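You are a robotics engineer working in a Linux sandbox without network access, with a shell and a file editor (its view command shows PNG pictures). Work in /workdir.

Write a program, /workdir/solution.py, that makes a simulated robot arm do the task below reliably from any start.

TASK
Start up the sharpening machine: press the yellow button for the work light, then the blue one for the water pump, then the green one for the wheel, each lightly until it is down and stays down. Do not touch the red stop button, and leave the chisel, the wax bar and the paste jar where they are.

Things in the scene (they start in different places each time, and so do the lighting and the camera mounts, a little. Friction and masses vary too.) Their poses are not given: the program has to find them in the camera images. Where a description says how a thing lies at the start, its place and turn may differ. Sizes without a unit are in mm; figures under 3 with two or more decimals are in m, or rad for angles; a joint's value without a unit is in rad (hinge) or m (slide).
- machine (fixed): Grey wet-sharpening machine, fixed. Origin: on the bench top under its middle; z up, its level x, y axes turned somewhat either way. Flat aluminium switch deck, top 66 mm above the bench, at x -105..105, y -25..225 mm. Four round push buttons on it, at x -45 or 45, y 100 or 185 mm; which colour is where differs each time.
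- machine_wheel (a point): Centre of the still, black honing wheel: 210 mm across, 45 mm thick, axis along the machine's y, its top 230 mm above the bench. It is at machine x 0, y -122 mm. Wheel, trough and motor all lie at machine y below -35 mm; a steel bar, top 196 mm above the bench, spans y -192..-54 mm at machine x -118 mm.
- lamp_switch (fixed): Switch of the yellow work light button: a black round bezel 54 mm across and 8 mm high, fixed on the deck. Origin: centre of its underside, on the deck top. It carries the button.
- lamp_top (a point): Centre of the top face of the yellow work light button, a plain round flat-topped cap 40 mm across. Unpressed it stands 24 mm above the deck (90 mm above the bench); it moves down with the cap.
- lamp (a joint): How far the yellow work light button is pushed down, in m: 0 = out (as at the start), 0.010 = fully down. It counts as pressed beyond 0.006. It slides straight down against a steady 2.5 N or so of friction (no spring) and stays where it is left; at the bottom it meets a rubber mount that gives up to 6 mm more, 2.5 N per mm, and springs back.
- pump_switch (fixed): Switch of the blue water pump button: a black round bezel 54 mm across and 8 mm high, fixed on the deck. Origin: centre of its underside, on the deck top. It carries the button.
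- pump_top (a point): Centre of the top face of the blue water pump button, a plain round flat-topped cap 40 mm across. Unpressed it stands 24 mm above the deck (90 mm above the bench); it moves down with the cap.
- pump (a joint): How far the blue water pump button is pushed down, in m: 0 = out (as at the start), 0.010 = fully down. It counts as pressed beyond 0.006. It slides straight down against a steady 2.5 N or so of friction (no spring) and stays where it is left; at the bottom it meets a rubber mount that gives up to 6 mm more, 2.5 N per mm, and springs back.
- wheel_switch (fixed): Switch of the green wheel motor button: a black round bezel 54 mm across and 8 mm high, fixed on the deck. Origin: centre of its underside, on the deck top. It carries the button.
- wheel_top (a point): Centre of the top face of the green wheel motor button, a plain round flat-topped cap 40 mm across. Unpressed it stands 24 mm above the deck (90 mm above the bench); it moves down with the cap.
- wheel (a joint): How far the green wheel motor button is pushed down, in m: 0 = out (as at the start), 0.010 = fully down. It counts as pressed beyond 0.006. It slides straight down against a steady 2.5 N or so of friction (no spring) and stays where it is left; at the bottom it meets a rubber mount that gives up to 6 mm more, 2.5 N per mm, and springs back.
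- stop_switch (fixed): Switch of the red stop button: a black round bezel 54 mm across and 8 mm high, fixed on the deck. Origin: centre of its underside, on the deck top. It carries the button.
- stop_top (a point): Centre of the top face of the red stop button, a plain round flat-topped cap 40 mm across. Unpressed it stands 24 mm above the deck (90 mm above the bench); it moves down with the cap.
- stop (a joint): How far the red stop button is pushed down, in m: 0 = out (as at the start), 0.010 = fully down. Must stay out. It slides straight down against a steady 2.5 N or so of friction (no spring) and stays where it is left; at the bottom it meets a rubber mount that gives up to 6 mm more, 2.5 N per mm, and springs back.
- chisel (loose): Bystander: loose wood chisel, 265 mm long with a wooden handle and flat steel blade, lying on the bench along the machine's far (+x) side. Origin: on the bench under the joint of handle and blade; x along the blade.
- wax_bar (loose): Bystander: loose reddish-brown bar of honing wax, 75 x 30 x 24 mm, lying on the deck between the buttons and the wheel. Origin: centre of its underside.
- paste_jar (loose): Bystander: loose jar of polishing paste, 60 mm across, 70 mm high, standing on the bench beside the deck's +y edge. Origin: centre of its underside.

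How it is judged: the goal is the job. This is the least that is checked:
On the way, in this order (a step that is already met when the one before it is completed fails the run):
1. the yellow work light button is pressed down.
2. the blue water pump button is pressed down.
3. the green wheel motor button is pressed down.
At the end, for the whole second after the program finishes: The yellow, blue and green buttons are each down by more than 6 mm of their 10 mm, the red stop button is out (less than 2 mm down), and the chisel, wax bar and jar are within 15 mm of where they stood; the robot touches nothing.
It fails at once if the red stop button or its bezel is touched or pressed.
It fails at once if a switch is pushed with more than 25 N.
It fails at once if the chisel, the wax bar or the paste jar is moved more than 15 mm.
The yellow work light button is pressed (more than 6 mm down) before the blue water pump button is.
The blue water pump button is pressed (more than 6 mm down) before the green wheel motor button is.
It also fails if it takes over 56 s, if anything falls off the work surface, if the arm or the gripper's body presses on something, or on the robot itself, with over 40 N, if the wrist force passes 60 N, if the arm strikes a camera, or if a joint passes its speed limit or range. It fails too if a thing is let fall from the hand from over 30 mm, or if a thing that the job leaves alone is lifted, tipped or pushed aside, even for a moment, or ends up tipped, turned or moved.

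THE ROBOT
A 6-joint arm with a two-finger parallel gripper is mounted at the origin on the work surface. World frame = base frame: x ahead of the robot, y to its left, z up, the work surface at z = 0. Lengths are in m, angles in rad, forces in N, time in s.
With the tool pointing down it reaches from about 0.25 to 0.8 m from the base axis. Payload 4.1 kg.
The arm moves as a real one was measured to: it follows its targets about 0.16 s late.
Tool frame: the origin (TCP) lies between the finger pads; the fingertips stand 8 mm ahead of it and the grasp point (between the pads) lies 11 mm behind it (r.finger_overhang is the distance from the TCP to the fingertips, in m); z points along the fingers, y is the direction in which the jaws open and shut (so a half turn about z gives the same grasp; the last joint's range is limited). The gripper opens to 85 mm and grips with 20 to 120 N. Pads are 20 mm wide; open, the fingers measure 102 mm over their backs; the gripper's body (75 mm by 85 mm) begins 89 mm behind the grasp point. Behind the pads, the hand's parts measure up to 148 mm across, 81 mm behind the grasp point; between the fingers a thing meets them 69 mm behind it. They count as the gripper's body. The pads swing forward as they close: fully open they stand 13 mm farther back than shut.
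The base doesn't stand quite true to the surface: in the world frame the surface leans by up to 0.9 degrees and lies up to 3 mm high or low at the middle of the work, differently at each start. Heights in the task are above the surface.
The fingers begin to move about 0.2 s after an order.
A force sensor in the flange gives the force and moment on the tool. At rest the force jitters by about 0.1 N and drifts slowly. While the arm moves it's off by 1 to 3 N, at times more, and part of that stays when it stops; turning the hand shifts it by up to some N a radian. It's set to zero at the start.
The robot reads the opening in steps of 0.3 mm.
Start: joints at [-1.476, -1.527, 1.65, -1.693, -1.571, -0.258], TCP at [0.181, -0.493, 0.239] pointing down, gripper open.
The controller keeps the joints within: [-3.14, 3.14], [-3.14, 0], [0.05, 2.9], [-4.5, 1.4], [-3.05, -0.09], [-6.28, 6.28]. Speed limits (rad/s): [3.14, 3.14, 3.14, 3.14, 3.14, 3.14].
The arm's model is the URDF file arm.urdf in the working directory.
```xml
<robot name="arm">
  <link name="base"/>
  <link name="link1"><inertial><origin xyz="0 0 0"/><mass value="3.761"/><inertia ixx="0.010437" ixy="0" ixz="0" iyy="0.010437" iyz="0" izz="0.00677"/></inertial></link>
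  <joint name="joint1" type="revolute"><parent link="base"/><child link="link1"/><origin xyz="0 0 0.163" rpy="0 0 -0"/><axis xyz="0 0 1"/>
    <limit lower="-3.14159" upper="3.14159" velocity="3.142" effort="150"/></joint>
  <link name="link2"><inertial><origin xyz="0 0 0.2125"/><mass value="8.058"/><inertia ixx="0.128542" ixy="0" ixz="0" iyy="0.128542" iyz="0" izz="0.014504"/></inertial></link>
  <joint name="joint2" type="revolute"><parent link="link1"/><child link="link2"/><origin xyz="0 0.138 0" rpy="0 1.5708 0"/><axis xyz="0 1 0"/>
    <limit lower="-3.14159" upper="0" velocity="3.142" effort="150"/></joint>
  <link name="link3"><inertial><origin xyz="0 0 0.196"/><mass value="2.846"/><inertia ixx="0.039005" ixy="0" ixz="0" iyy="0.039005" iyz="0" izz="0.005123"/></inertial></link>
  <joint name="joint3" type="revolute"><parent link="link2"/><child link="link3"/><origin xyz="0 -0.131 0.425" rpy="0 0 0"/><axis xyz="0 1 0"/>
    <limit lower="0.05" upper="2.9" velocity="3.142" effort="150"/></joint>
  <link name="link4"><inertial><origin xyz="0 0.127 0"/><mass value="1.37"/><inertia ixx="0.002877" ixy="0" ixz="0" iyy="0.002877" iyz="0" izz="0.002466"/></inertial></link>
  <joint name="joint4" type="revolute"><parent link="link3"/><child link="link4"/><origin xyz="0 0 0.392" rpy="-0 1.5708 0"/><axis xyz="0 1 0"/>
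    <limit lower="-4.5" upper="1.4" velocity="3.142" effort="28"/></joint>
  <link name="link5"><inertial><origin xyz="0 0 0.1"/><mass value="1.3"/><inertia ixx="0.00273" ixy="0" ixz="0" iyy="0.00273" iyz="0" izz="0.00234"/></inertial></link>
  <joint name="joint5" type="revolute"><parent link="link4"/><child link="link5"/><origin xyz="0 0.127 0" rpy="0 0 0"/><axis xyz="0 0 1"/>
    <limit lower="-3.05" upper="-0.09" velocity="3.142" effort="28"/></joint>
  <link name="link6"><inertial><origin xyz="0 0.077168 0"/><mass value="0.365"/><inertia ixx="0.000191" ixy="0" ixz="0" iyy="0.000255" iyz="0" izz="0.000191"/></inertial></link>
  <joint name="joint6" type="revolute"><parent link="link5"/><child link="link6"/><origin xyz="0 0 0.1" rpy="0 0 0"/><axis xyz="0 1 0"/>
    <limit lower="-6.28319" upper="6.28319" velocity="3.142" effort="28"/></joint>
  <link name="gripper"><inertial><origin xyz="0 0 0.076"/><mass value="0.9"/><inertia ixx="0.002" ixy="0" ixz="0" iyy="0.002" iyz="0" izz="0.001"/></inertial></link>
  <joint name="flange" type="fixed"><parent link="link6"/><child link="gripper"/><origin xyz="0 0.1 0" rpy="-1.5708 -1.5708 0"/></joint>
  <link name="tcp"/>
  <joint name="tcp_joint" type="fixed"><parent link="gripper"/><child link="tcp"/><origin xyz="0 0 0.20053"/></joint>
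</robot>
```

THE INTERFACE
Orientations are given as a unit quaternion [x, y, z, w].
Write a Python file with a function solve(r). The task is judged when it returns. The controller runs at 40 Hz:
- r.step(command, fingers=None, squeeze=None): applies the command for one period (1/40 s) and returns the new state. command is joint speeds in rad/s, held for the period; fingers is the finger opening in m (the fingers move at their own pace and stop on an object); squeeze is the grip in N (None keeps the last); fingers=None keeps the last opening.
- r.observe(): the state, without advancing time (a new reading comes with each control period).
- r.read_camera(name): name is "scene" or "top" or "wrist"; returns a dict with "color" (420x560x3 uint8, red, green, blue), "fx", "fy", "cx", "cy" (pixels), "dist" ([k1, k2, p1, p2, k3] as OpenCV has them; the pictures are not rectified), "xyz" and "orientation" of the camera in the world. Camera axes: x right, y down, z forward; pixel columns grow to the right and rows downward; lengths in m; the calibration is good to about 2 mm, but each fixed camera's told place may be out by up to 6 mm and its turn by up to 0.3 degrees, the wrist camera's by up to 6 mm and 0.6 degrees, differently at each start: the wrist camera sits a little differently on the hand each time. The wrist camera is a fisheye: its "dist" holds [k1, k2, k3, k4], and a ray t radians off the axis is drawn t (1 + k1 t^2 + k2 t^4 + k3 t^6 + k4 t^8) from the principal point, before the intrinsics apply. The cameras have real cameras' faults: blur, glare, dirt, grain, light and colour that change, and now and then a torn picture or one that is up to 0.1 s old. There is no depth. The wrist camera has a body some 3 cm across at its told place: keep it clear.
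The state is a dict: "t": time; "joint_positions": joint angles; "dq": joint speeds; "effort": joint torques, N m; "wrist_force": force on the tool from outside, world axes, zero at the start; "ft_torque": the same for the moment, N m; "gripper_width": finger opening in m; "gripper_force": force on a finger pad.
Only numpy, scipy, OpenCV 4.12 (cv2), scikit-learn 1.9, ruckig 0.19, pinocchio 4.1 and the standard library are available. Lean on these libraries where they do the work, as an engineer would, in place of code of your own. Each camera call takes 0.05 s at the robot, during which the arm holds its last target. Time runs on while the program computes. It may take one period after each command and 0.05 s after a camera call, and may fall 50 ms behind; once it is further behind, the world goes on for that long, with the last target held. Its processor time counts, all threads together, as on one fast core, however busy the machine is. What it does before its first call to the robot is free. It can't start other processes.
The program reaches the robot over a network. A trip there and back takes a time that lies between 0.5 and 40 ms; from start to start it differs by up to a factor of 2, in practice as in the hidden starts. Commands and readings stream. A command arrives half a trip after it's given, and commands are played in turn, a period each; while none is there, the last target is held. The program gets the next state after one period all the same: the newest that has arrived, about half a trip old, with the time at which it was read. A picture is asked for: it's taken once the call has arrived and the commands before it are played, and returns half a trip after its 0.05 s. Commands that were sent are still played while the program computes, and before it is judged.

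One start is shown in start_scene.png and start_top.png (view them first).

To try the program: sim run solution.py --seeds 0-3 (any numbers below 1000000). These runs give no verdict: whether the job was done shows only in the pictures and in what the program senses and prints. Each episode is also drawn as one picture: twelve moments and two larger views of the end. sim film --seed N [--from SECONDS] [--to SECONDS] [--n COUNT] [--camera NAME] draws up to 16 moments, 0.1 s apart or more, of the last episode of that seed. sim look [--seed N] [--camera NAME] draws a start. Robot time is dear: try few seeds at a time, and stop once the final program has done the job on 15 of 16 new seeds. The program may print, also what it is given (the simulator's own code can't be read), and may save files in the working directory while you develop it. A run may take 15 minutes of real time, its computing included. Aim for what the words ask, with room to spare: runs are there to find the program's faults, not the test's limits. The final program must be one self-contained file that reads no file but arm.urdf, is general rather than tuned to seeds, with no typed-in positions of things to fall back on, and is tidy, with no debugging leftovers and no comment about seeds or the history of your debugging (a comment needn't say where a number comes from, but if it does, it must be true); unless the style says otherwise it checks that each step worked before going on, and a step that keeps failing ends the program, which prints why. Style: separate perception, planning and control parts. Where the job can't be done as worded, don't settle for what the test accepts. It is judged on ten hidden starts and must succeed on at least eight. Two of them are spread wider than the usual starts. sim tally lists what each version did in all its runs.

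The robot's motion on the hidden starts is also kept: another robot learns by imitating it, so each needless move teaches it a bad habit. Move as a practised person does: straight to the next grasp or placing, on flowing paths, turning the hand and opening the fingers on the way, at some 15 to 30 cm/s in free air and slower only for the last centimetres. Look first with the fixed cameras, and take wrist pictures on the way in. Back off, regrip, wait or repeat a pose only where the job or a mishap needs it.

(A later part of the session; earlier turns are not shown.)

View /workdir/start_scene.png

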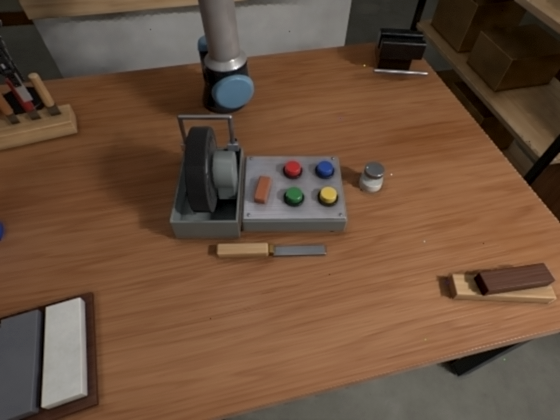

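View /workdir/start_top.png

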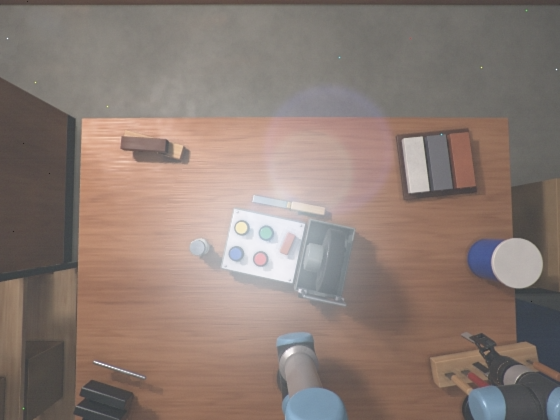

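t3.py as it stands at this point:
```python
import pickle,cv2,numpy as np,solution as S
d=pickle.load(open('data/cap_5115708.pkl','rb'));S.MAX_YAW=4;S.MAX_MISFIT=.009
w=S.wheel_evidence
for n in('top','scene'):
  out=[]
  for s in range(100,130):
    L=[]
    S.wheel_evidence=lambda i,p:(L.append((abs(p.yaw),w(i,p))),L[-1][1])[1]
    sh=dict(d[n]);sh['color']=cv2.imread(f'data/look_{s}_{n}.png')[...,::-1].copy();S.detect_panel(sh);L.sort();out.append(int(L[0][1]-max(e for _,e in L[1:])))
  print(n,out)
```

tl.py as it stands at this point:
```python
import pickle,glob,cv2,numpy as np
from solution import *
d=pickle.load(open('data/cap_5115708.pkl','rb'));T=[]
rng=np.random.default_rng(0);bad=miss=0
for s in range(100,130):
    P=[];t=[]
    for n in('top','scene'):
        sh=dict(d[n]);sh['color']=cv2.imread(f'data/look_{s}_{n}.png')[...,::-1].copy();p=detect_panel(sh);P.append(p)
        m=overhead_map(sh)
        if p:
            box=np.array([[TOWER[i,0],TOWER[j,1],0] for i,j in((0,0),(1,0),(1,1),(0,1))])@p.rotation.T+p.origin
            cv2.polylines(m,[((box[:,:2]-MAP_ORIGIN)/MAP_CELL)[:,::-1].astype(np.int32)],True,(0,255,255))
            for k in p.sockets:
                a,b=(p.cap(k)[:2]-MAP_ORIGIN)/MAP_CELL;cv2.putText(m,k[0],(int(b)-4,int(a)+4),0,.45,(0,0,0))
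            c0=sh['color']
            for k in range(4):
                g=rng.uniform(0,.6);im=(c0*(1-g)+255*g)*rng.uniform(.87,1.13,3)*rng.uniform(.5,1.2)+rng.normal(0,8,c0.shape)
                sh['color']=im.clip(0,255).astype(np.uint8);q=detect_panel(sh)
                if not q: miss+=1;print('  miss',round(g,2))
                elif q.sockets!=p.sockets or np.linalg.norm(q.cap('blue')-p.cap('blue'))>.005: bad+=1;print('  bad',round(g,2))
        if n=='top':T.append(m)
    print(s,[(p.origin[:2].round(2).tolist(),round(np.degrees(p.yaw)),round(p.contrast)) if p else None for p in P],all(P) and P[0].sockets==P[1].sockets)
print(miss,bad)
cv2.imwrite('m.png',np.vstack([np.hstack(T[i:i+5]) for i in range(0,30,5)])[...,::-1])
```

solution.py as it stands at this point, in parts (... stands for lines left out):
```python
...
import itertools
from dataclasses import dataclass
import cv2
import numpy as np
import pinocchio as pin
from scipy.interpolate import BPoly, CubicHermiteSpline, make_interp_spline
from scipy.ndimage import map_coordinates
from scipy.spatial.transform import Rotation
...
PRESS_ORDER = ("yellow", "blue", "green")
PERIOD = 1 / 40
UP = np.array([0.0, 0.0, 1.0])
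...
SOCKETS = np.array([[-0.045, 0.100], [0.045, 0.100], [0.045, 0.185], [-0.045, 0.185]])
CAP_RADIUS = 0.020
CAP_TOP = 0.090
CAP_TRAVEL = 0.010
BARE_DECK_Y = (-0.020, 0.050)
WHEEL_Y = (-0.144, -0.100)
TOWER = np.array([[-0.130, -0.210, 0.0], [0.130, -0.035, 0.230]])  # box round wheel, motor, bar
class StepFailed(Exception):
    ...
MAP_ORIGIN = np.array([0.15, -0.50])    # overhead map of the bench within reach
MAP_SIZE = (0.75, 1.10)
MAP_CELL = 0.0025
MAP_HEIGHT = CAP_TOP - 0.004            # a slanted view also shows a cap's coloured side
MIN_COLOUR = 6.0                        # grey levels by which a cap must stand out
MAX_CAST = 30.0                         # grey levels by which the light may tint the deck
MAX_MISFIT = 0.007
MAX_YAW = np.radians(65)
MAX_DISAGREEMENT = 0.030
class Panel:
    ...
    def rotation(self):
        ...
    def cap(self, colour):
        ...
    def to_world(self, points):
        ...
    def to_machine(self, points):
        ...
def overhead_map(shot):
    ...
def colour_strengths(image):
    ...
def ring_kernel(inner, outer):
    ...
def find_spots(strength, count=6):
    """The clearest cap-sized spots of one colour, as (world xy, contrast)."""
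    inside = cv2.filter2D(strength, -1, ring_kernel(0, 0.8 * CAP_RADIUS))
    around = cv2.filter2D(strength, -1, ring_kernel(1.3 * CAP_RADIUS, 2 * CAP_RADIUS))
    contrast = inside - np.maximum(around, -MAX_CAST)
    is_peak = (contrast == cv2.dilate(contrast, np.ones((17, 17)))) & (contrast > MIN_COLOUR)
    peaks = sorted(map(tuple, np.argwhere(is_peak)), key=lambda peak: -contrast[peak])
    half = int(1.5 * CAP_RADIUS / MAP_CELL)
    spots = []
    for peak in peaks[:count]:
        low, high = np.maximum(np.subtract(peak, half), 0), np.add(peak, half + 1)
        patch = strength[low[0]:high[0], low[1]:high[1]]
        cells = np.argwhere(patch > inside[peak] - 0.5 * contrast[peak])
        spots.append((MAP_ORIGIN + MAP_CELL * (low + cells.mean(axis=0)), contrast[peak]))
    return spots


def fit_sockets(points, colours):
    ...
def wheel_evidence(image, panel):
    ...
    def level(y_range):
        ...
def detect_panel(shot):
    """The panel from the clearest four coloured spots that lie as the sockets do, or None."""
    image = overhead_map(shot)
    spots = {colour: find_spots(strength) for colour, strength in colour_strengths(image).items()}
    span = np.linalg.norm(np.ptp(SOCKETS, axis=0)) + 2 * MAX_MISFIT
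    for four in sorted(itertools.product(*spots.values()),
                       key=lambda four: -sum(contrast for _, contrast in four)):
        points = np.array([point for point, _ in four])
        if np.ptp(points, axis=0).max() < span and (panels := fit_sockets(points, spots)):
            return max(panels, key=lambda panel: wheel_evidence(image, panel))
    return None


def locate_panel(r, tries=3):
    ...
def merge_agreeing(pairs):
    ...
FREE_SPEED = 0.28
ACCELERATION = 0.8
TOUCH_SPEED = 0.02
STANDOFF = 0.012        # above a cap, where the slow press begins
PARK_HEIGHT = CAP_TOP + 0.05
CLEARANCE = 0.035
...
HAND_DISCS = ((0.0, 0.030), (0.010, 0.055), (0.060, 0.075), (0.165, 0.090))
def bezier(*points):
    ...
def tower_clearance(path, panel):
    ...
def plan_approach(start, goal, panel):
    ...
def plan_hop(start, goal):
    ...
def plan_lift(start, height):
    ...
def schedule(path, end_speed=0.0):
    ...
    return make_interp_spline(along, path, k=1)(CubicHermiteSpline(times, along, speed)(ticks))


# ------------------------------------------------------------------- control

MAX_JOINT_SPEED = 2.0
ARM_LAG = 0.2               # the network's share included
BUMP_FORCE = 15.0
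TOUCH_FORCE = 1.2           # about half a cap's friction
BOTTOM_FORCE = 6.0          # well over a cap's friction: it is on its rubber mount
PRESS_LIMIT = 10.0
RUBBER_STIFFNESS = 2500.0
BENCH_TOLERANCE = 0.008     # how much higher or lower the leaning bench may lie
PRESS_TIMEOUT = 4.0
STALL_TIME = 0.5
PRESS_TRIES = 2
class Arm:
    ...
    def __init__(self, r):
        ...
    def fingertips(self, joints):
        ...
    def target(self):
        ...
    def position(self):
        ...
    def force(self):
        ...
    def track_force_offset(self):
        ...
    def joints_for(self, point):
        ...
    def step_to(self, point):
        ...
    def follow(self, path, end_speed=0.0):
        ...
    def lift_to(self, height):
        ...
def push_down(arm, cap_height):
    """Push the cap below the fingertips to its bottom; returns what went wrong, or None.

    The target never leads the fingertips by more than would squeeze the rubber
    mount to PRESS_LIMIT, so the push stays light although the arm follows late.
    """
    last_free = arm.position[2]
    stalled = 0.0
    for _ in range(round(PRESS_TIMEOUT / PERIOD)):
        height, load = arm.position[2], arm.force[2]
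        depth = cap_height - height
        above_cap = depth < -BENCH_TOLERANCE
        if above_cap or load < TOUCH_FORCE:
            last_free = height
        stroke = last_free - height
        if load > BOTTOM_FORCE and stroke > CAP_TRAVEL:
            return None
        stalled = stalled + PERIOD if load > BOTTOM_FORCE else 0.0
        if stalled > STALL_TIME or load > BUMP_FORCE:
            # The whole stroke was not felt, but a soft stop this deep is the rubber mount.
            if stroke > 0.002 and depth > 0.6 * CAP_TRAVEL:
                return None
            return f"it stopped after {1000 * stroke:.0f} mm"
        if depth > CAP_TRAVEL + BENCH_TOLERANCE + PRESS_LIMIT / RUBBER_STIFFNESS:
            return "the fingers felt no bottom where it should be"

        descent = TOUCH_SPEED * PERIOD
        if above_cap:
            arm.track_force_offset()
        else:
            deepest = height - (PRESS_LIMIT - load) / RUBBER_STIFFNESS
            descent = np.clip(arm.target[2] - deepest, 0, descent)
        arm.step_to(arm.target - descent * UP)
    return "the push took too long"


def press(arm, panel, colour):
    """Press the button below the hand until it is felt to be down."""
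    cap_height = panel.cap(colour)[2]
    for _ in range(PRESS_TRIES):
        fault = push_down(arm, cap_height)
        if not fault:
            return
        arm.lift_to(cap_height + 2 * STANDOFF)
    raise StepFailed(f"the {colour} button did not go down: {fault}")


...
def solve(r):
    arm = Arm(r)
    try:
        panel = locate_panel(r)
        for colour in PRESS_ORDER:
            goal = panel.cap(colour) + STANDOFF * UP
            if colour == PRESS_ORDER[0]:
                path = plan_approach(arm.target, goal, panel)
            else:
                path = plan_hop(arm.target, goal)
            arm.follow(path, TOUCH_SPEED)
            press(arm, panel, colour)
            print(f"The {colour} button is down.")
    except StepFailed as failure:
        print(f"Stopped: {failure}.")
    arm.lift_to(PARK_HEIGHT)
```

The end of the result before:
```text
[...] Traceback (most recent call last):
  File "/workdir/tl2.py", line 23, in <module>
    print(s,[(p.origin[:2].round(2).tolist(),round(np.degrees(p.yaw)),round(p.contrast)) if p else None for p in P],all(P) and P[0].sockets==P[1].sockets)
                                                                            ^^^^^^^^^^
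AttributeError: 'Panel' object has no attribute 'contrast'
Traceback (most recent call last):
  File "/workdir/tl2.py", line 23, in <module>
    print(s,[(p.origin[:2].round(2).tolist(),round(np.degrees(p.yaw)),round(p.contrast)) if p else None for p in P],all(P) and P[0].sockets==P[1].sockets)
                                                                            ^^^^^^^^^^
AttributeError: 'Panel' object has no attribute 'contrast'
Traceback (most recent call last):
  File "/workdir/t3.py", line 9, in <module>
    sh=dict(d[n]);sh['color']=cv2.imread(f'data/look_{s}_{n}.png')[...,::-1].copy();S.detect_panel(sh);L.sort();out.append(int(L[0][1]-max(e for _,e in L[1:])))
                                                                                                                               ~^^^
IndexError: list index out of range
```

```bash
cd /workdir; sed -i 's/,round(p.contrast)//' tl.py; for c in 6 15 30 45; do sed "s/^from solution import \*/from solution import *\nimport solution;solution.MAX_CAST=$c/" tl.py > tl2.py; python3 tl2.py > o.txt; echo $c $(grep -c True o.txt) $(tail -1 o.txt); grep None o.txt; done
```

```text
6 30 43 0
15 30 26 0
30 28 15 0
113 [([0.53, 0.01], 30), None] False
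116 [None, ([0.67, 0.08], 24)] False
45 28 11 1
113 [([0.53, 0.01], 30), None] False
116 [None, ([0.67, 0.08], 24)] False
```

```bash
cd /workdir; python3 - <<'E'
s=open('solution.py').read()
a=s.index("    contrast = inside -");b=s.index("    half = int(1.5")
s=s[:a]+'''    contrast = inside - around
    score = np.minimum(contrast, inside)    # grey on the orange bench has contrast but no colour
    is_peak = (score == cv2.dilate(score, np.ones((17, 17)))) & (contrast > MIN_COLOUR)
    peaks = sorted(map(tuple, np.argwhere(is_peak)), key=lambda peak: -score[peak])
'''+s[b:]
s=s.replace("cells.mean(axis=0)), contrast[peak]))","cells.mean(axis=0)), score[peak]))").replace("(world xy, contrast)","(world xy, score)").replace("-sum(contrast for _, contrast in four)","-sum(score for _, score in four)")
s="".join(l for l in s.splitlines(True) if not l.startswith("MAX_CAST"))
open('solution.py','w').write(s)
E
python3 tl.py > o.txt; echo $(grep -c True o.txt) $(tail -1 o.txt); grep None o.txt; python3 t3.py
```

```text
30 24 0
top [127, 82, 110, 128, 131, 108, 129, 146, 97, 154, 92, 109, 109, 134, 100, 50, 45, 121, 108, 135, 84, 133, 102, 53, 136, 27, 130, 56, 163, 103]
scene [67, 102, 58, 127, 76, 113, 95, 104, 134, 106, 104, 103, 105, 61, 54, 106, 87, 85, 163, 119, 114, 77, 49, 29, 69, 115, 175, 62, 53, 92]
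```

```bash
cd /workdir; python3 - <<'E'
s=open('solution.py').read()
s=s.replace("returns what went wrong, or None.","returns the stroke that was felt.")
s=s.replace("stroke > CAP_TRAVEL:\n            return None","stroke > CAP_TRAVEL:\n            return stroke").replace("CAP_TRAVEL:\n                return None","CAP_TRAVEL:\n                return stroke")
s=s.replace('return f"it stopped after {1000 * stroke:.0f} mm"','raise StepFailed(f"it stopped after {1000 * stroke:.0f} mm")')
s=s.replace('return "the fingers felt no bottom where it should be"','raise StepFailed("the fingers felt no bottom where it should be")')
s=s.replace('return "the push took too long"','raise StepFailed("the push took too long")')
s=s.replace('''        fault = push_down(arm, cap_height)
        if not fault:
            return
        arm.lift_to(cap_height + 2 * STANDOFF)
''','''        try:
            return push_down(arm, cap_height)
        except StepFailed as failure:
            fault = failure
            arm.lift_to(cap_height + 2 * STANDOFF)
''').replace("until it is felt to be down.","until it is felt to be down; returns the stroke.")
s=s.replace('''            press(arm, panel, colour)
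            print(f"The {colour} button is down.")''','''            stroke = press(arm, panel, colour)
            print(f"The {colour} button is down (stroke felt: {1000 * stroke:.1f} mm).")''')
open('solution.py','w').write(s)
E
rm data/run_*; (cat solution.py; echo SNAP=True; cat harness.py) > dev.py; for s in 116 120 129; do sim run dev.py --seeds $s; done; python3 an.py $(ls -tr data/run_*)
```

View /workdir/m.png

View /workdir/w.png

```text
seed 116: ran (12.72 s)
  peaks (forces smoothed over 0.04 s; joint_speed as a share of its limit): {'wrist_N': 8.83, 'joint_speed': 0.25}
  printed:
    The yellow button is down (stroke felt: 12.1 mm).
    The blue button is down (stroke felt: 11.4 mm).
    The green button is down (stroke felt: 11.5 mm).
    data/run_5345066.pkl
seed 116 drawn, picture: /workdir/pics/film_9_116.png
1 run
seed 120: ran (12.08 s)
  peaks (forces smoothed over 0.04 s; joint_speed as a share of its limit): {'wrist_N': 9.2, 'joint_speed': 0.22}
  printed:
    The yellow button is down (stroke felt: 11.8 mm).
    The blue button is down (stroke felt: 11.6 mm).
    The green button is down (stroke felt: 12.0 mm).
    data/run_5337894.pkl
seed 120 drawn, picture: /workdir/pics/film_10_120.png
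1 run
seed 129: ran (12.32 s)
  peaks (forces smoothed over 0.04 s; joint_speed as a share of its limit): {'wrist_N': 8.3, 'joint_speed': 0.23}
  printed:
    The yellow button is down (stroke felt: 11.7 mm).
    The blue button is down (stroke felt: 11.8 mm).
    The green button is down (stroke felt: 11.5 mm).
    data/run_5222928.pkl
seed 129 drawn, picture: /workdir/pics/film_11_129.png
1 run
```

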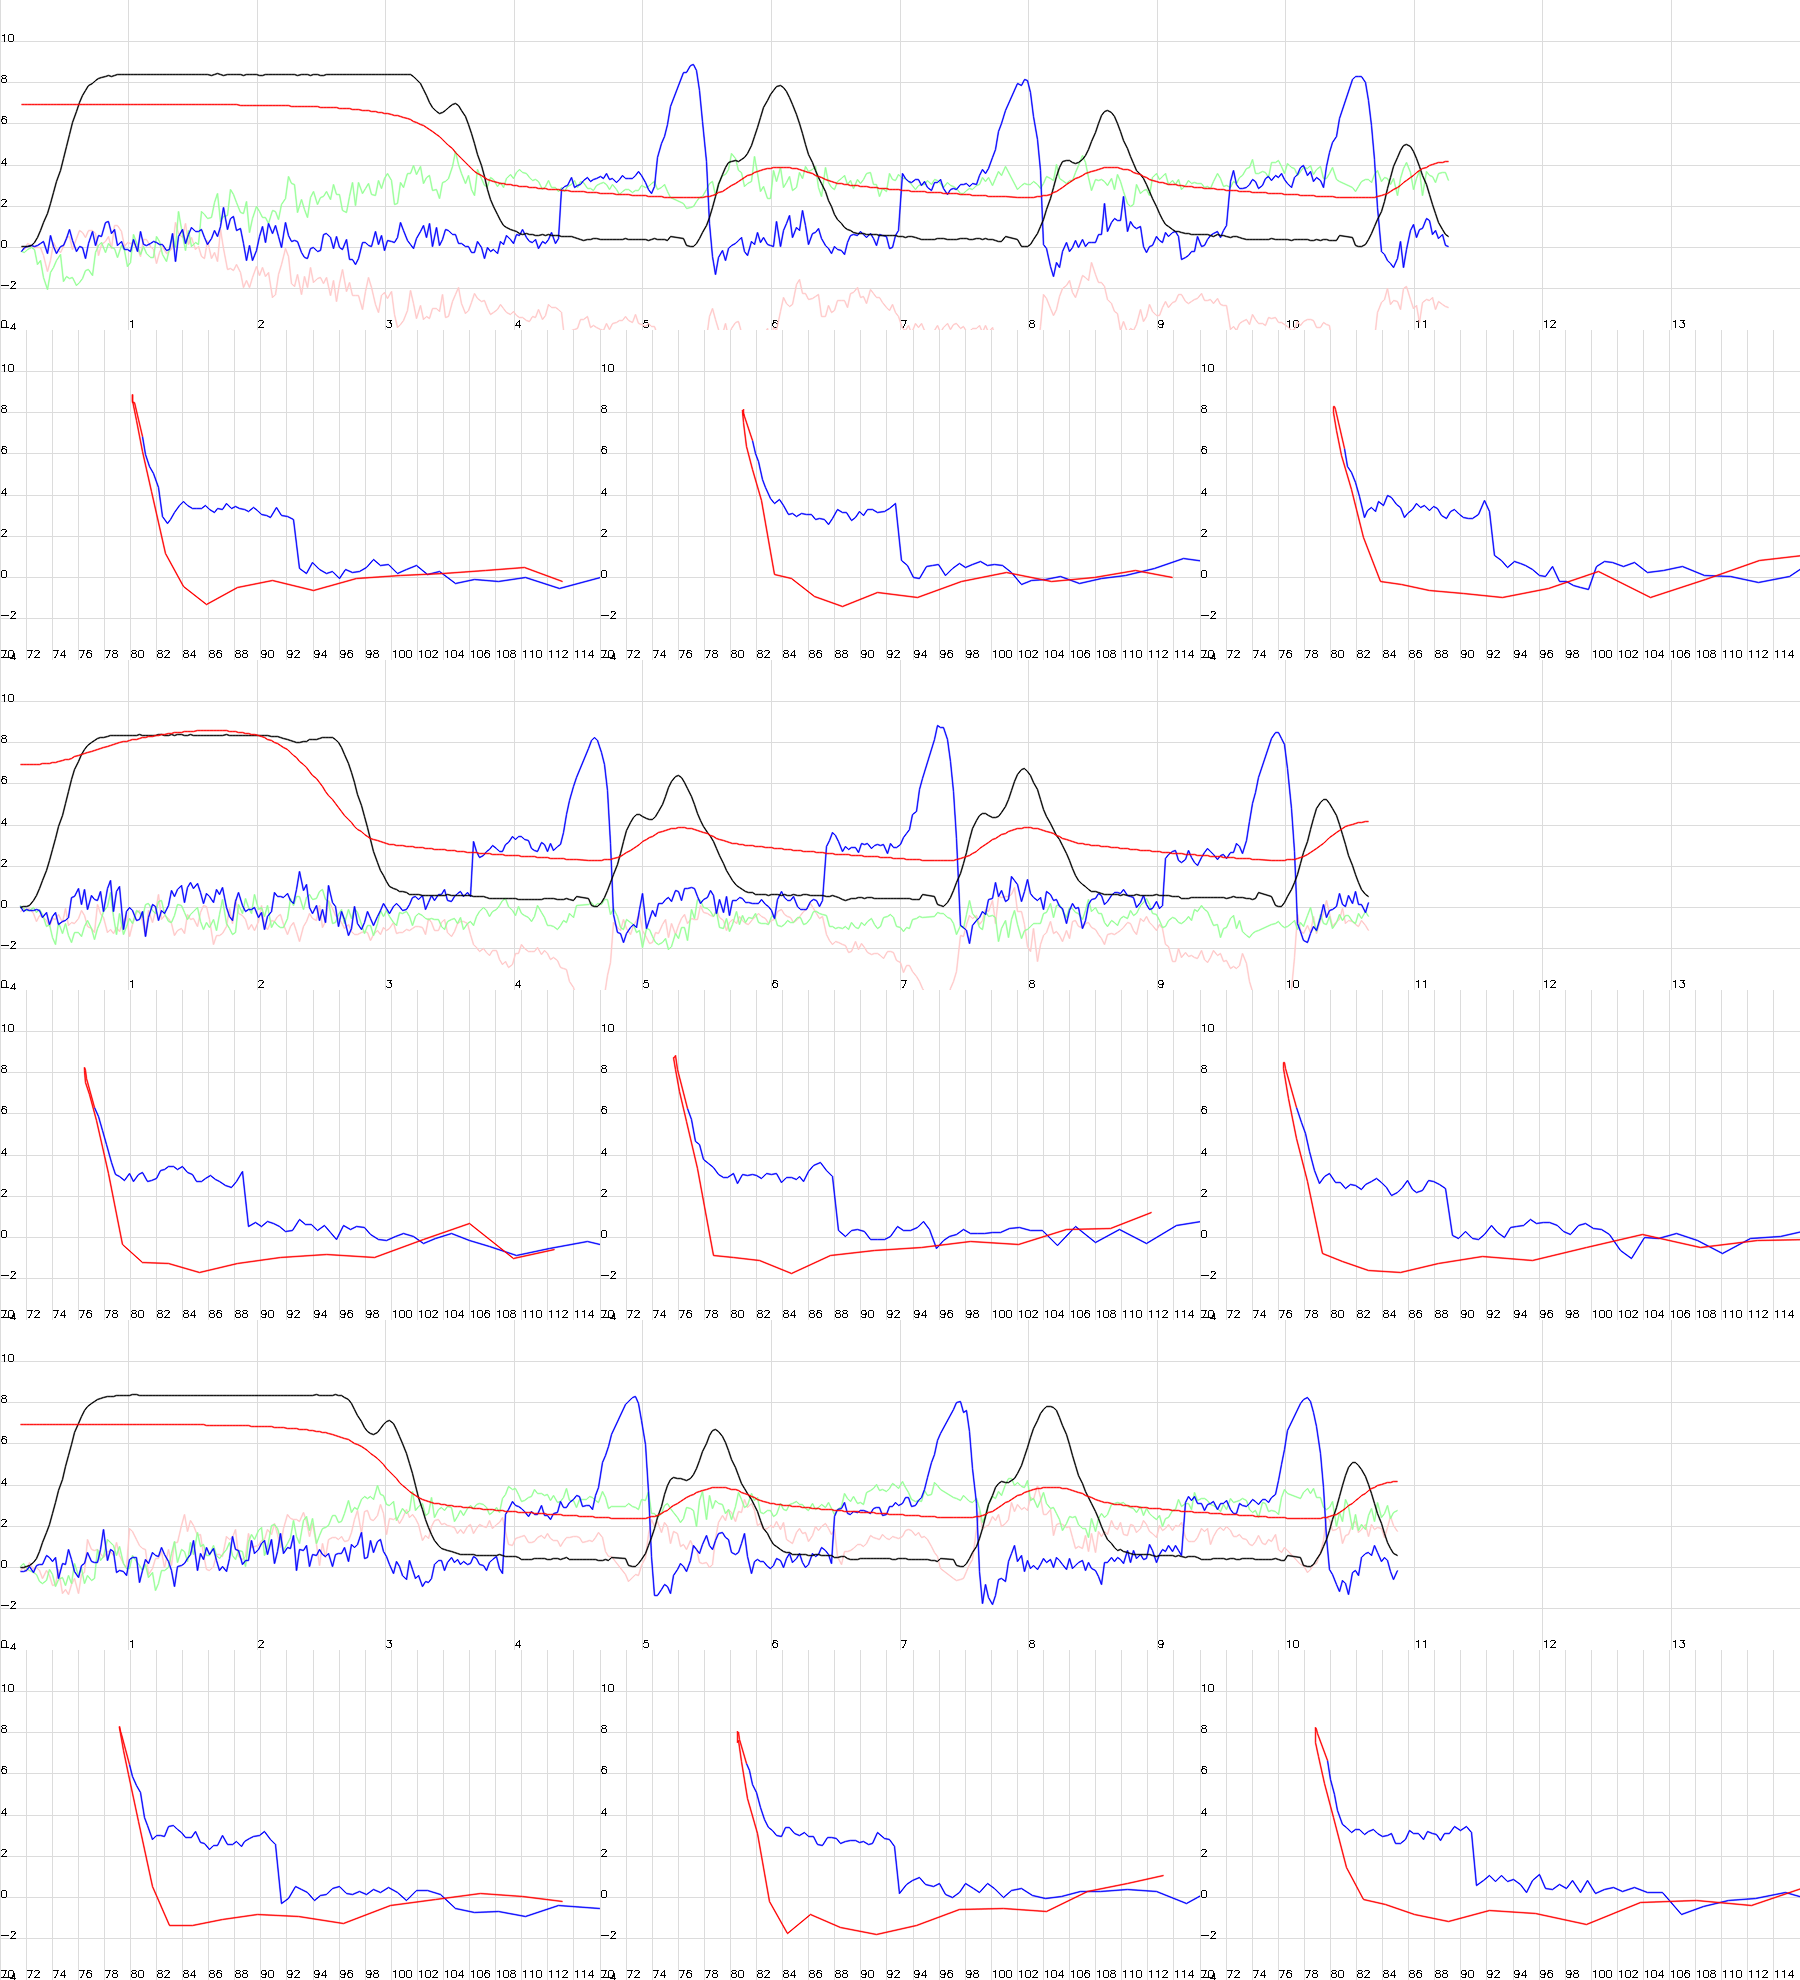

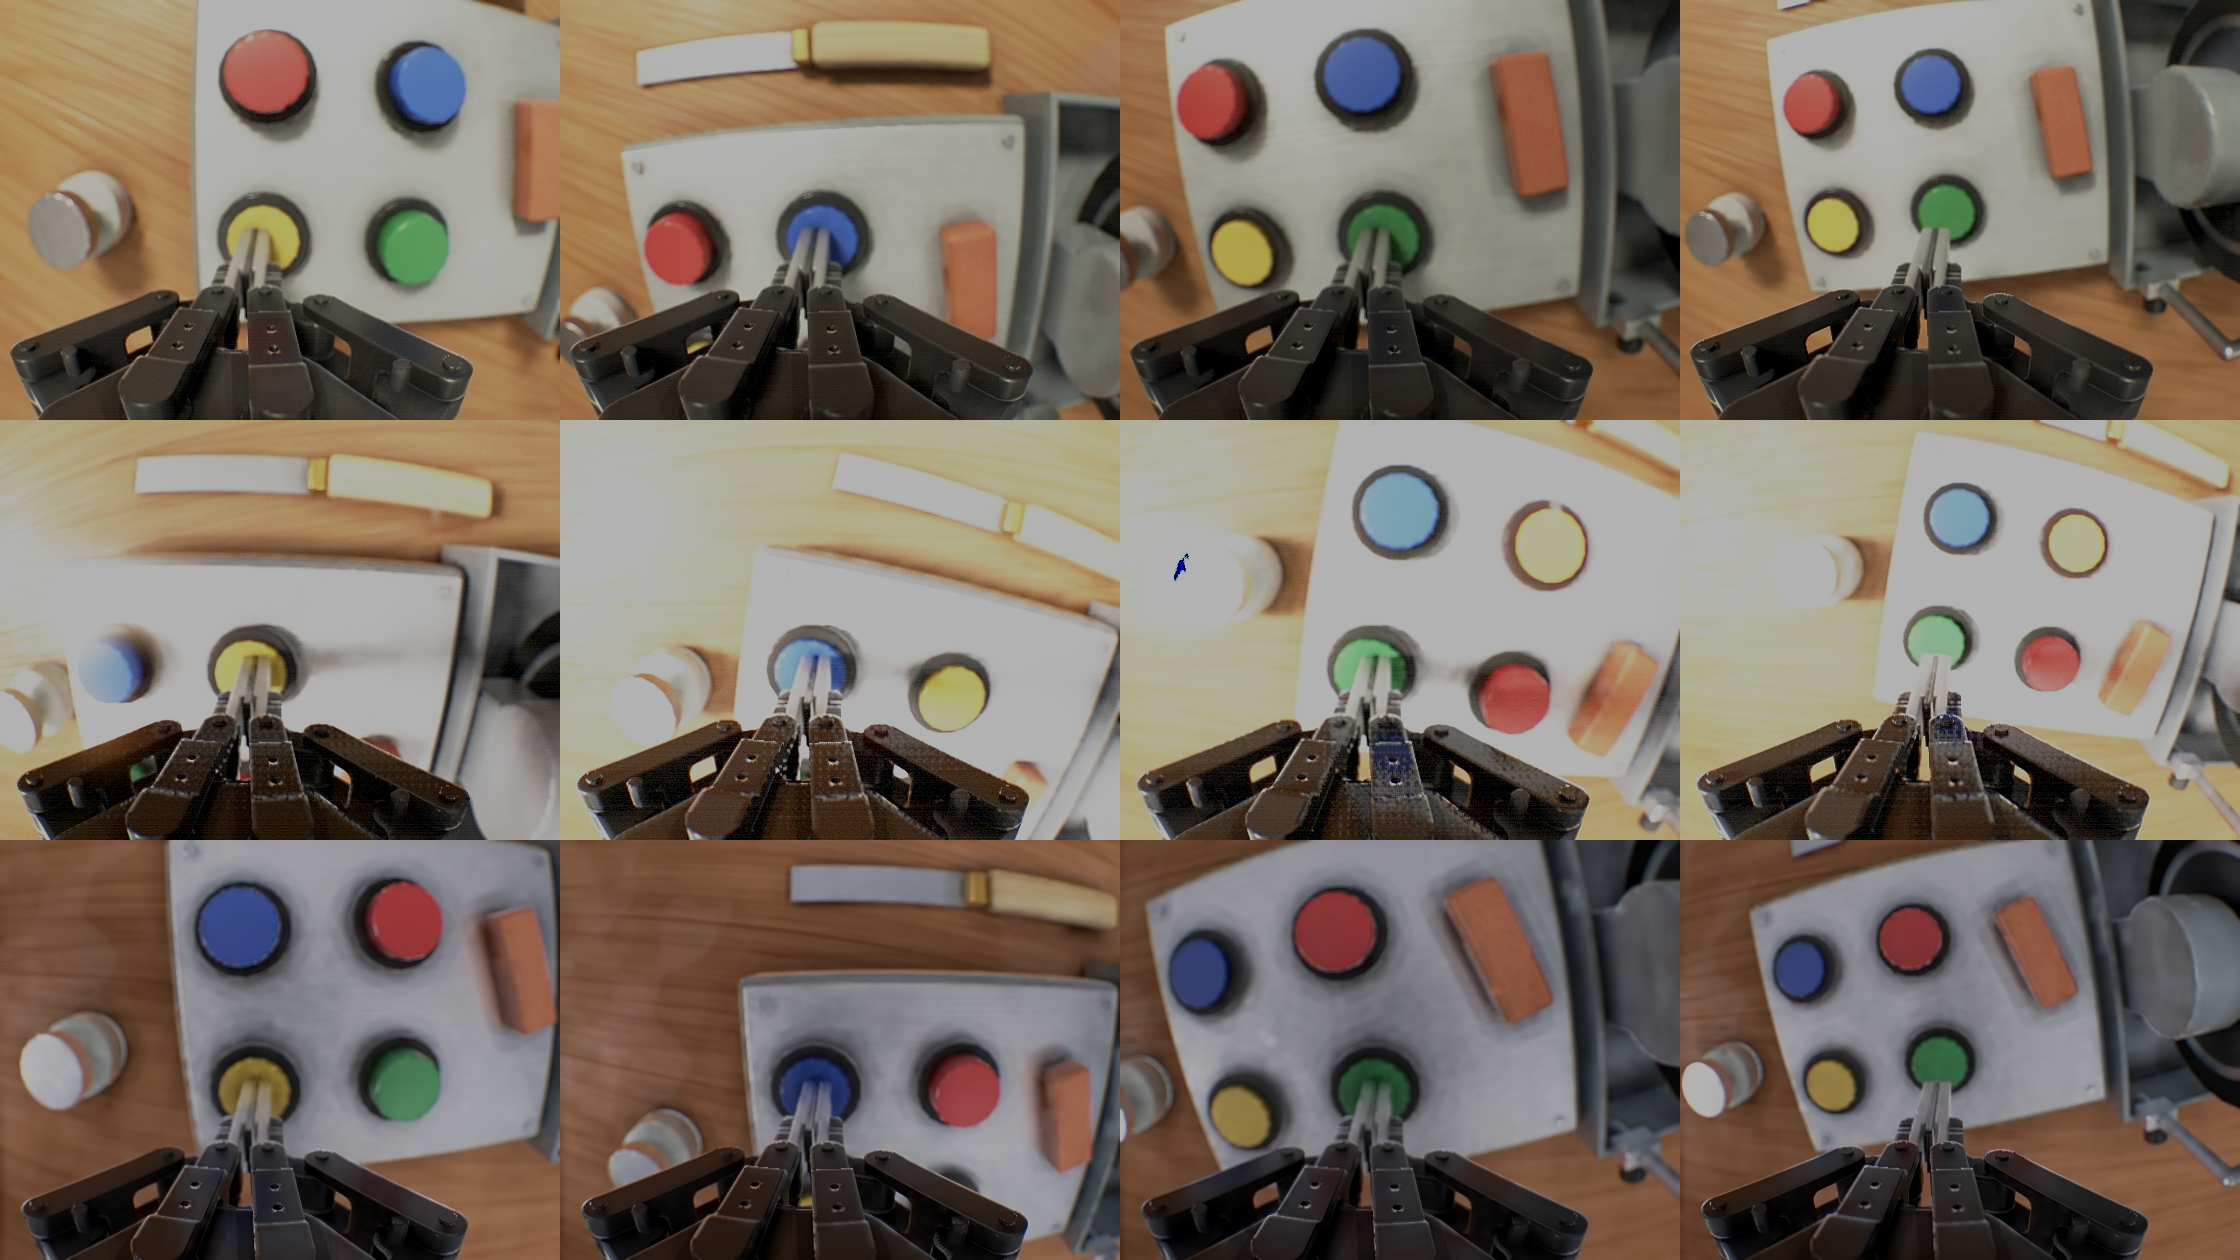

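```bash
cd /workdir; sed -i 's/^BUMP_FORCE = 15.0/BUMP_FORCE = 20.0/' solution.py; cat solution.py; sim run solution.py --seeds 2000-2003
```

```text
"""Start the sharpening machine: press the yellow, the blue and the green button.

Perception finds the four caps with the two fixed cameras, planning lays smooth
paths from cap to cap, and control follows them and presses by feel with the
shut fingertips. Units are m, rad, N and s; paths are those of the fingertips.
"""
import itertools
from dataclasses import dataclass

import cv2
import numpy as np
import pinocchio as pin
from scipy.interpolate import BPoly, CubicHermiteSpline, make_interp_spline
from scipy.ndimage import map_coordinates
from scipy.spatial.transform import Rotation

cv2.setNumThreads(1)

PRESS_ORDER = ("yellow", "blue", "green")
PERIOD = 1 / 40
UP = np.array([0.0, 0.0, 1.0])

# The machine, in its own frame.
SOCKETS = np.array([[-0.045, 0.100], [0.045, 0.100], [0.045, 0.185], [-0.045, 0.185]])
CAP_RADIUS = 0.020
CAP_TOP = 0.090
CAP_TRAVEL = 0.010
BARE_DECK_Y = (-0.020, 0.050)
WHEEL_Y = (-0.144, -0.100)
TOWER = np.array([[-0.130, -0.210, 0.0], [0.130, -0.035, 0.230]])  # box round wheel, motor, bar


class StepFailed(Exception):
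    """A step of the job could not be done."""


# ---------------------------------------------------------------- perception

MAP_ORIGIN = np.array([0.15, -0.50])    # overhead map of the bench within reach
MAP_SIZE = (0.75, 1.10)
MAP_CELL = 0.0025
MAP_HEIGHT = CAP_TOP - 0.004            # a slanted view also shows a cap's coloured side
MIN_COLOUR = 6.0                        # grey levels by which a cap must stand out
MAX_MISFIT = 0.007
MAX_YAW = np.radians(65)
MAX_DISAGREEMENT = 0.030


@dataclass
class Panel:
    """The machine's pose on the bench and the socket that each colour sits in."""
    origin: np.ndarray
    yaw: float
    sockets: dict

    @property
    def rotation(self):
        return Rotation.from_euler("z", self.yaw).as_matrix()

    def cap(self, colour):
        """Centre of the top face of the unpressed cap, in the world."""
        return self.to_world(np.append(SOCKETS[self.sockets[colour]], CAP_TOP))

    def to_world(self, points):
        return points @ self.rotation.T + self.origin

    def to_machine(self, points):
        return (points - self.origin) @ self.rotation


def overhead_map(shot):
    """Resample a picture onto the plane of the caps; rows run along x, columns along y."""
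    xs, ys = (start + np.arange(0, size, MAP_CELL) for start, size in zip(MAP_ORIGIN, MAP_SIZE))
    corner = np.append(MAP_ORIGIN, MAP_HEIGHT) - shot["xyz"]
    cell_to_world = np.column_stack([[0, MAP_CELL, 0], [MAP_CELL, 0, 0], corner])
    cell_to_ray = Rotation.from_quat(shot["orientation"]).as_matrix().T @ cell_to_world
    intrinsics = np.array([[shot["fx"], 0, shot["cx"]], [0, shot["fy"], shot["cy"]], [0, 0, 1]])
    u, v = cv2.initUndistortRectifyMap(intrinsics, np.asarray(shot["dist"], float),
                                       np.linalg.inv(cell_to_ray), np.eye(3),
                                       (len(ys), len(xs)), cv2.CV_32FC1)
    return cv2.remap(shot["color"], u, v, cv2.INTER_LINEAR)


def colour_strengths(image):
    """How strongly each cell shows each cap colour; grey gives zero."""
    red, green, blue = cv2.split(cv2.GaussianBlur(image.astype(np.float32), (0, 0), 1.0))
    return {"yellow": np.minimum(red, green) - blue - 0.5 * np.abs(red - green),
            "blue": blue - np.maximum(red, green),
            "green": green - 0.5 * (red + np.maximum(red, blue)) - np.maximum(blue - green, 0),
            "red": red - np.maximum(green, blue) - 0.5 * np.abs(green - blue)}


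def ring_kernel(inner, outer):
    """Averaging kernel over the map cells between two radii."""
    half = int(outer / MAP_CELL)
    radius = MAP_CELL * np.hypot(*np.mgrid[-half:half + 1, -half:half + 1])
    mask = ((radius >= inner) & (radius <= outer)).astype(np.float32)
    return mask / mask.sum()


def find_spots(strength, count=6):
    """The clearest cap-sized spots of one colour, as (world xy, score)."""
    inside = cv2.filter2D(strength, -1, ring_kernel(0, 0.8 * CAP_RADIUS))
    around = cv2.filter2D(strength, -1, ring_kernel(1.3 * CAP_RADIUS, 2 * CAP_RADIUS))
    contrast = inside - around
    score = np.minimum(contrast, inside)    # grey on the orange bench has contrast but no colour
    is_peak = (score == cv2.dilate(score, np.ones((17, 17)))) & (contrast > MIN_COLOUR)
    peaks = sorted(map(tuple, np.argwhere(is_peak)), key=lambda peak: -score[peak])
    half = int(1.5 * CAP_RADIUS / MAP_CELL)
    spots = []
    for peak in peaks[:count]:
        low, high = np.maximum(np.subtract(peak, half), 0), np.add(peak, half + 1)
        patch = strength[low[0]:high[0], low[1]:high[1]]
        cells = np.argwhere(patch > inside[peak] - 0.5 * contrast[peak])
        spots.append((MAP_ORIGIN + MAP_CELL * (low + cells.mean(axis=0)), score[peak]))
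    return spots


def fit_sockets(points, colours):
    """The panels whose sockets match four points; the pattern is nearly square, so up to four."""
    seen = points @ [1, 1j]
    model = SOCKETS @ [1, 1j]
    spokes = seen - seen.mean()
    rank = np.argsort(np.argsort(np.angle(spokes)))
    panels = []
    for quarter in range(4):
        sockets = (rank + quarter) % 4
        yaw = np.angle(np.vdot(model[sockets] - model.mean(), spokes))
        origins = seen - np.exp(1j * yaw) * model[sockets]
        origin = origins.mean()
        if abs(yaw) < MAX_YAW and np.abs(origins - origin).max() < MAX_MISFIT:
            panels.append(Panel(np.array([origin.real, origin.imag, 0.0]), yaw,
                                dict(zip(colours, sockets))))
    return panels


def wheel_evidence(image, panel):
    """How much lighter the deck is than the wheel, where this panel has them.

    The blue channel is used, in which the wooden bench cannot pass for the deck.
    """
    def level(y_range):
        local = np.array(list(itertools.product(np.linspace(-0.09, 0.09, 13),
                                                np.linspace(*y_range, 5), [0.0])))
        cells = ((panel.to_world(local)[:, :2] - MAP_ORIGIN) / MAP_CELL).T
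        return np.median(map_coordinates(image[..., 2], cells, order=0, mode="nearest"))

    return level(BARE_DECK_Y) - level(WHEEL_Y)


def detect_panel(shot):
    """The panel from the clearest four coloured spots that lie as the sockets do, or None."""
    image = overhead_map(shot)
    spots = {colour: find_spots(strength) for colour, strength in colour_strengths(image).items()}
    span = np.linalg.norm(np.ptp(SOCKETS, axis=0)) + 2 * MAX_MISFIT
    for four in sorted(itertools.product(*spots.values()),
                       key=lambda four: -sum(score for _, score in four)):
        points = np.array([point for point, _ in four])
        if np.ptp(points, axis=0).max() < span and (panels := fit_sockets(points, spots)):
            return max(panels, key=lambda panel: wheel_evidence(image, panel))
    return None


def locate_panel(r, tries=3):
    """Average the two fixed cameras' views of the panel, or two views by one of them."""
    views = {"top": [], "scene": []}
    for _ in range(tries):
        for name, found in views.items():
            panel = detect_panel(r.read_camera(name))
            if panel:
                found.append(panel)
        panel = merge_agreeing(itertools.product(*views.values()))
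        if panel:
            return panel
    sighted = [found for found in views.values() if len(found) > 1]
    panel = merge_agreeing(itertools.combinations(sighted[0], 2)) if len(sighted) == 1 else None
    if not panel:
        raise StepFailed("the cameras gave no two agreeing views of the four buttons")
    return panel


def merge_agreeing(pairs):
    """The mean of the first pair of panels that agree, or None."""
    for a, b in pairs:
        apart = max(np.linalg.norm(a.cap(colour) - b.cap(colour)) for colour in a.sockets)
        if a.sockets == b.sockets and apart < MAX_DISAGREEMENT:
            return Panel((a.origin + b.origin) / 2, (a.yaw + b.yaw) / 2, a.sockets)
    return None


# ------------------------------------------------------------------ planning

FREE_SPEED = 0.28
ACCELERATION = 0.8
TOUCH_SPEED = 0.02
STANDOFF = 0.012        # above a cap, where the slow press begins
PARK_HEIGHT = CAP_TOP + 0.05
CLEARANCE = 0.035
# The hand as discs about its axis: (height above the fingertips, radius).
HAND_DISCS = ((0.0, 0.030), (0.010, 0.055), (0.060, 0.075), (0.165, 0.090))


def bezier(*points):
    """Closely spaced points along the Bezier curve with these control points."""
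    return BPoly(np.array(points)[:, None], [0, 1])(np.linspace(0, 1, 300))


def tower_clearance(path, panel):
    """The least distance between the hand on this path and the tall part of the machine."""
    least = np.inf
    for height, radius in HAND_DISCS:
        centres = panel.to_machine(path + height * UP)
        gap = centres - np.clip(centres, *TOWER)
        sideways = np.maximum(np.hypot(gap[:, 0], gap[:, 1]) - radius, 0)
        least = min(least, np.hypot(sideways, gap[:, 2]).min())
    return least


def plan_approach(start, goal, panel):
    """The lowest arch that clears the wheel and comes straight down on the goal."""
    for height in np.arange(start[2], 0.50, 0.01):
        crest = [np.append((start + share * (goal - start))[:2], height) for share in (0.3, 0.9, 1)]
        path = bezier(start, *crest, goal + 0.08 * UP, goal)
        if tower_clearance(path, panel) > CLEARANCE:
            return path
    raise StepFailed("there is no clear way past the wheel")


def plan_hop(start, goal):
    """Straight up off one cap, over the others and straight down on the next."""
    above_goal = goal + 0.03 * UP
    above_start = np.append(start[:2], above_goal[2])
    return bezier(start, above_start, above_start, above_goal + 0.01 * UP, goal + 0.02 * UP, goal)


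def plan_lift(start, height):
    """Straight up to this height."""
    return bezier(start, np.append(start[:2], height))


def schedule(path, end_speed=0.0):
    """One point per control period, from rest, within the speed and acceleration limits."""
    steps = np.linalg.norm(np.diff(path, axis=0), axis=1)
    along = np.append(0, np.cumsum(steps))
    bend = np.linalg.norm(np.gradient(np.gradient(path, along, axis=0), along, axis=0), axis=1)
    limit = np.minimum(FREE_SPEED ** 2, ACCELERATION / np.maximum(bend, 1e-6))
    limit[0], limit[-1] = 0, end_speed ** 2
    gain = 2 * ACCELERATION * along
    speeding = np.minimum.accumulate(limit - gain) + gain
    braking = np.minimum.accumulate((limit + gain)[::-1])[::-1] - gain
    speed = np.sqrt(np.maximum(np.minimum(speeding, braking), 0))
    times = np.append(0, np.cumsum(2 * steps / (speed[1:] + speed[:-1])))
    ticks = np.linspace(0, times[-1], int(np.ceil(times[-1] / PERIOD)) + 1)[1:]
    return make_interp_spline(along, path, k=1)(CubicHermiteSpline(times, along, speed)(ticks))


# ------------------------------------------------------------------- control

MAX_JOINT_SPEED = 2.0
ARM_LAG = 0.2               # the network's share included
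BUMP_FORCE = 20.0
TOUCH_FORCE = 1.2           # about half a cap's friction
BOTTOM_FORCE = 6.0          # well over a cap's friction: it is on its rubber mount
PRESS_LIMIT = 10.0
RUBBER_STIFFNESS = 2500.0
BENCH_TOLERANCE = 0.008     # how much higher or lower the leaning bench may lie
PRESS_TIMEOUT = 4.0
STALL_TIME = 0.5
PRESS_TRIES = 2


class Arm:
    """Streams fingertip targets to the robot, the hand shut and pointing down."""

    def __init__(self, r):
        self.model = pin.buildModelFromUrdf("arm.urdf")
        self.data = self.model.createData()
        self.tcp = self.model.getFrameId("tcp")
        self.r = r
        self.overhang = r.finger_overhang
        self.state = r.observe()
        self.joint_target = np.array(self.state["joint_positions"])
        self.force_offset = np.zeros(3)

    def fingertips(self, joints):
        """Where the fingertips are at these joint angles, and which way they point."""
        pin.framesForwardKinematics(self.model, self.data, joints)
        pose = self.data.oMf[self.tcp]
        axis = pose.rotation[:, 2].copy()
        return pose.translation + self.overhang * axis, axis

    @property
    def target(self):
        return self.fingertips(self.joint_target)[0]

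    @property
    def position(self):
        return self.fingertips(np.array(self.state["joint_positions"]))[0]

    @property
    def force(self):
        return self.state["wrist_force"] - self.force_offset

    def track_force_offset(self):
        """Follow the force sensor's wandering zero; for use in free air."""
        self.force_offset += 0.15 * self.force

    def joints_for(self, point):
        """Inverse kinematics; the caps are round, so the last joint stays as it is."""
        joints = self.joint_target.copy()
        for _ in range(3):
            tips, axis = self.fingertips(joints)
            jacobian = pin.computeFrameJacobian(self.model, self.data, joints, self.tcp,
                                                pin.LOCAL_WORLD_ALIGNED)
            error = np.append(point - tips, np.cross(axis, -UP)[:2])
            joints[:5] += np.linalg.solve(jacobian[:5, :5], error)
        return joints

    def step_to(self, point):
        speeds = (self.joints_for(point) - self.joint_target) / PERIOD
        if np.abs(speeds).max() > MAX_JOINT_SPEED:
            raise StepFailed("the path leads out of the arm's reach")
        self.state = self.r.step(speeds, fingers=0.0, squeeze=20.0)
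        self.joint_target += speeds * PERIOD

    def follow(self, path, end_speed=0.0):
        """Move along a path through free air."""
        for point in schedule(path, end_speed):
            self.step_to(point)
            if np.linalg.norm(self.force) > BUMP_FORCE:
                raise StepFailed("the hand ran into something")
            self.track_force_offset()

    def lift_to(self, height):
        """Rise to this height if below it, off whatever the fingers rest on."""
        if self.target[2] < height - 0.001:
            for point in schedule(plan_lift(self.target, height)):
                self.step_to(point)
            for _ in range(round(ARM_LAG / PERIOD)):
                self.step_to(self.target)


def push_down(arm, cap_height):
    """Push the cap below the fingertips to its bottom; returns the stroke that was felt.

    The target never leads the fingertips by more than would squeeze the rubber
    mount to PRESS_LIMIT, so the push stays light although the arm follows late.
    """
    last_free = arm.position[2]
    stalled = 0.0
    for _ in range(round(PRESS_TIMEOUT / PERIOD)):
        height, load = arm.position[2], arm.force[2]
        depth = cap_height - height
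        above_cap = depth < -BENCH_TOLERANCE
        if above_cap or load < TOUCH_FORCE:
            last_free = height
        stroke = last_free - height
        if load > BOTTOM_FORCE and stroke > CAP_TRAVEL:
            return stroke
        stalled = stalled + PERIOD if load > BOTTOM_FORCE else 0.0
        if stalled > STALL_TIME or load > BUMP_FORCE:
            # The whole stroke was not felt, but a soft stop this deep is the rubber mount.
            if stroke > 0.002 and depth > 0.6 * CAP_TRAVEL:
                return stroke
            raise StepFailed(f"it stopped after {1000 * stroke:.0f} mm")
        if depth > CAP_TRAVEL + BENCH_TOLERANCE + PRESS_LIMIT / RUBBER_STIFFNESS:
            raise StepFailed("the fingers felt no bottom where it should be")

        descent = TOUCH_SPEED * PERIOD
        if above_cap:
            arm.track_force_offset()
        else:
            deepest = height - (PRESS_LIMIT - load) / RUBBER_STIFFNESS
            descent = np.clip(arm.target[2] - deepest, 0, descent)
        arm.step_to(arm.target - descent * UP)
    raise StepFailed("the push took too long")


def press(arm, panel, colour):
    """Press the button below the hand until it is felt to be down; returns the stroke."""
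    cap_height = panel.cap(colour)[2]
    for _ in range(PRESS_TRIES):
        try:
            return push_down(arm, cap_height)
        except StepFailed as failure:
            fault = failure
            arm.lift_to(cap_height + 2 * STANDOFF)
    raise StepFailed(f"the {colour} button did not go down: {fault}")


# ------------------------------------------------------------------- the job

def solve(r):
    arm = Arm(r)
    try:
        panel = locate_panel(r)
        for colour in PRESS_ORDER:
            goal = panel.cap(colour) + STANDOFF * UP
            if colour == PRESS_ORDER[0]:
                path = plan_approach(arm.target, goal, panel)
            else:
                path = plan_hop(arm.target, goal)
            arm.follow(path, TOUCH_SPEED)
            stroke = press(arm, panel, colour)
            print(f"The {colour} button is down (stroke felt: {1000 * stroke:.1f} mm).")
    except StepFailed as failure:
        print(f"Stopped: {failure}.")
    arm.lift_to(PARK_HEIGHT)
seed 2000: ran (11.82 s)
  peaks (forces smoothed over 0.04 s; joint_speed as a share of its limit): {'wrist_N': 7.91, 'joint_speed': 0.19}
  printed:
    The yellow button is down (stroke felt: 11.7 mm).
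    The blue button is down (stroke felt: 11.8 mm).
    The green button is down (stroke felt: 11.4 mm).
seed 2001: ran (12.79 s)
  peaks (forces smoothed over 0.04 s; joint_speed as a share of its limit): {'wrist_N': 8.35, 'joint_speed': 0.23}
  printed:
    The yellow button is down (stroke felt: 11.9 mm).
    The blue button is down (stroke felt: 12.1 mm).
    The green button is down (stroke felt: 11.4 mm).
seed 2002: ran (12.09 s)
  peaks (forces smoothed over 0.04 s; joint_speed as a share of its limit): {'wrist_N': 8.38, 'joint_speed': 0.24}
  printed:
    The yellow button is down (stroke felt: 11.5 mm).
    The blue button is down (stroke felt: 11.8 mm).
    The green button is down (stroke felt: 11.9 mm).
seed 2003: ran (13.32 s)
  peaks (forces smoothed over 0.04 s; joint_speed as a share of its limit): {'wrist_N': 7.72, 'joint_speed': 0.25}
  printed:
    The yellow button is down (stroke felt: 11.7 mm).
    The blue button is down (stroke felt: 11.7 mm).
    The green button is down (stroke felt: 11.8 mm).
seed 2000 drawn, picture: /workdir/pics/film_15_2000.png
seed 2001 drawn, picture: /workdir/pics/film_15_2001.png
seed 2002 drawn, picture: /workdir/pics/film_15_2002.png
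seed 2003 drawn, picture: /workdir/pics/film_15_2003.png
4 run
```

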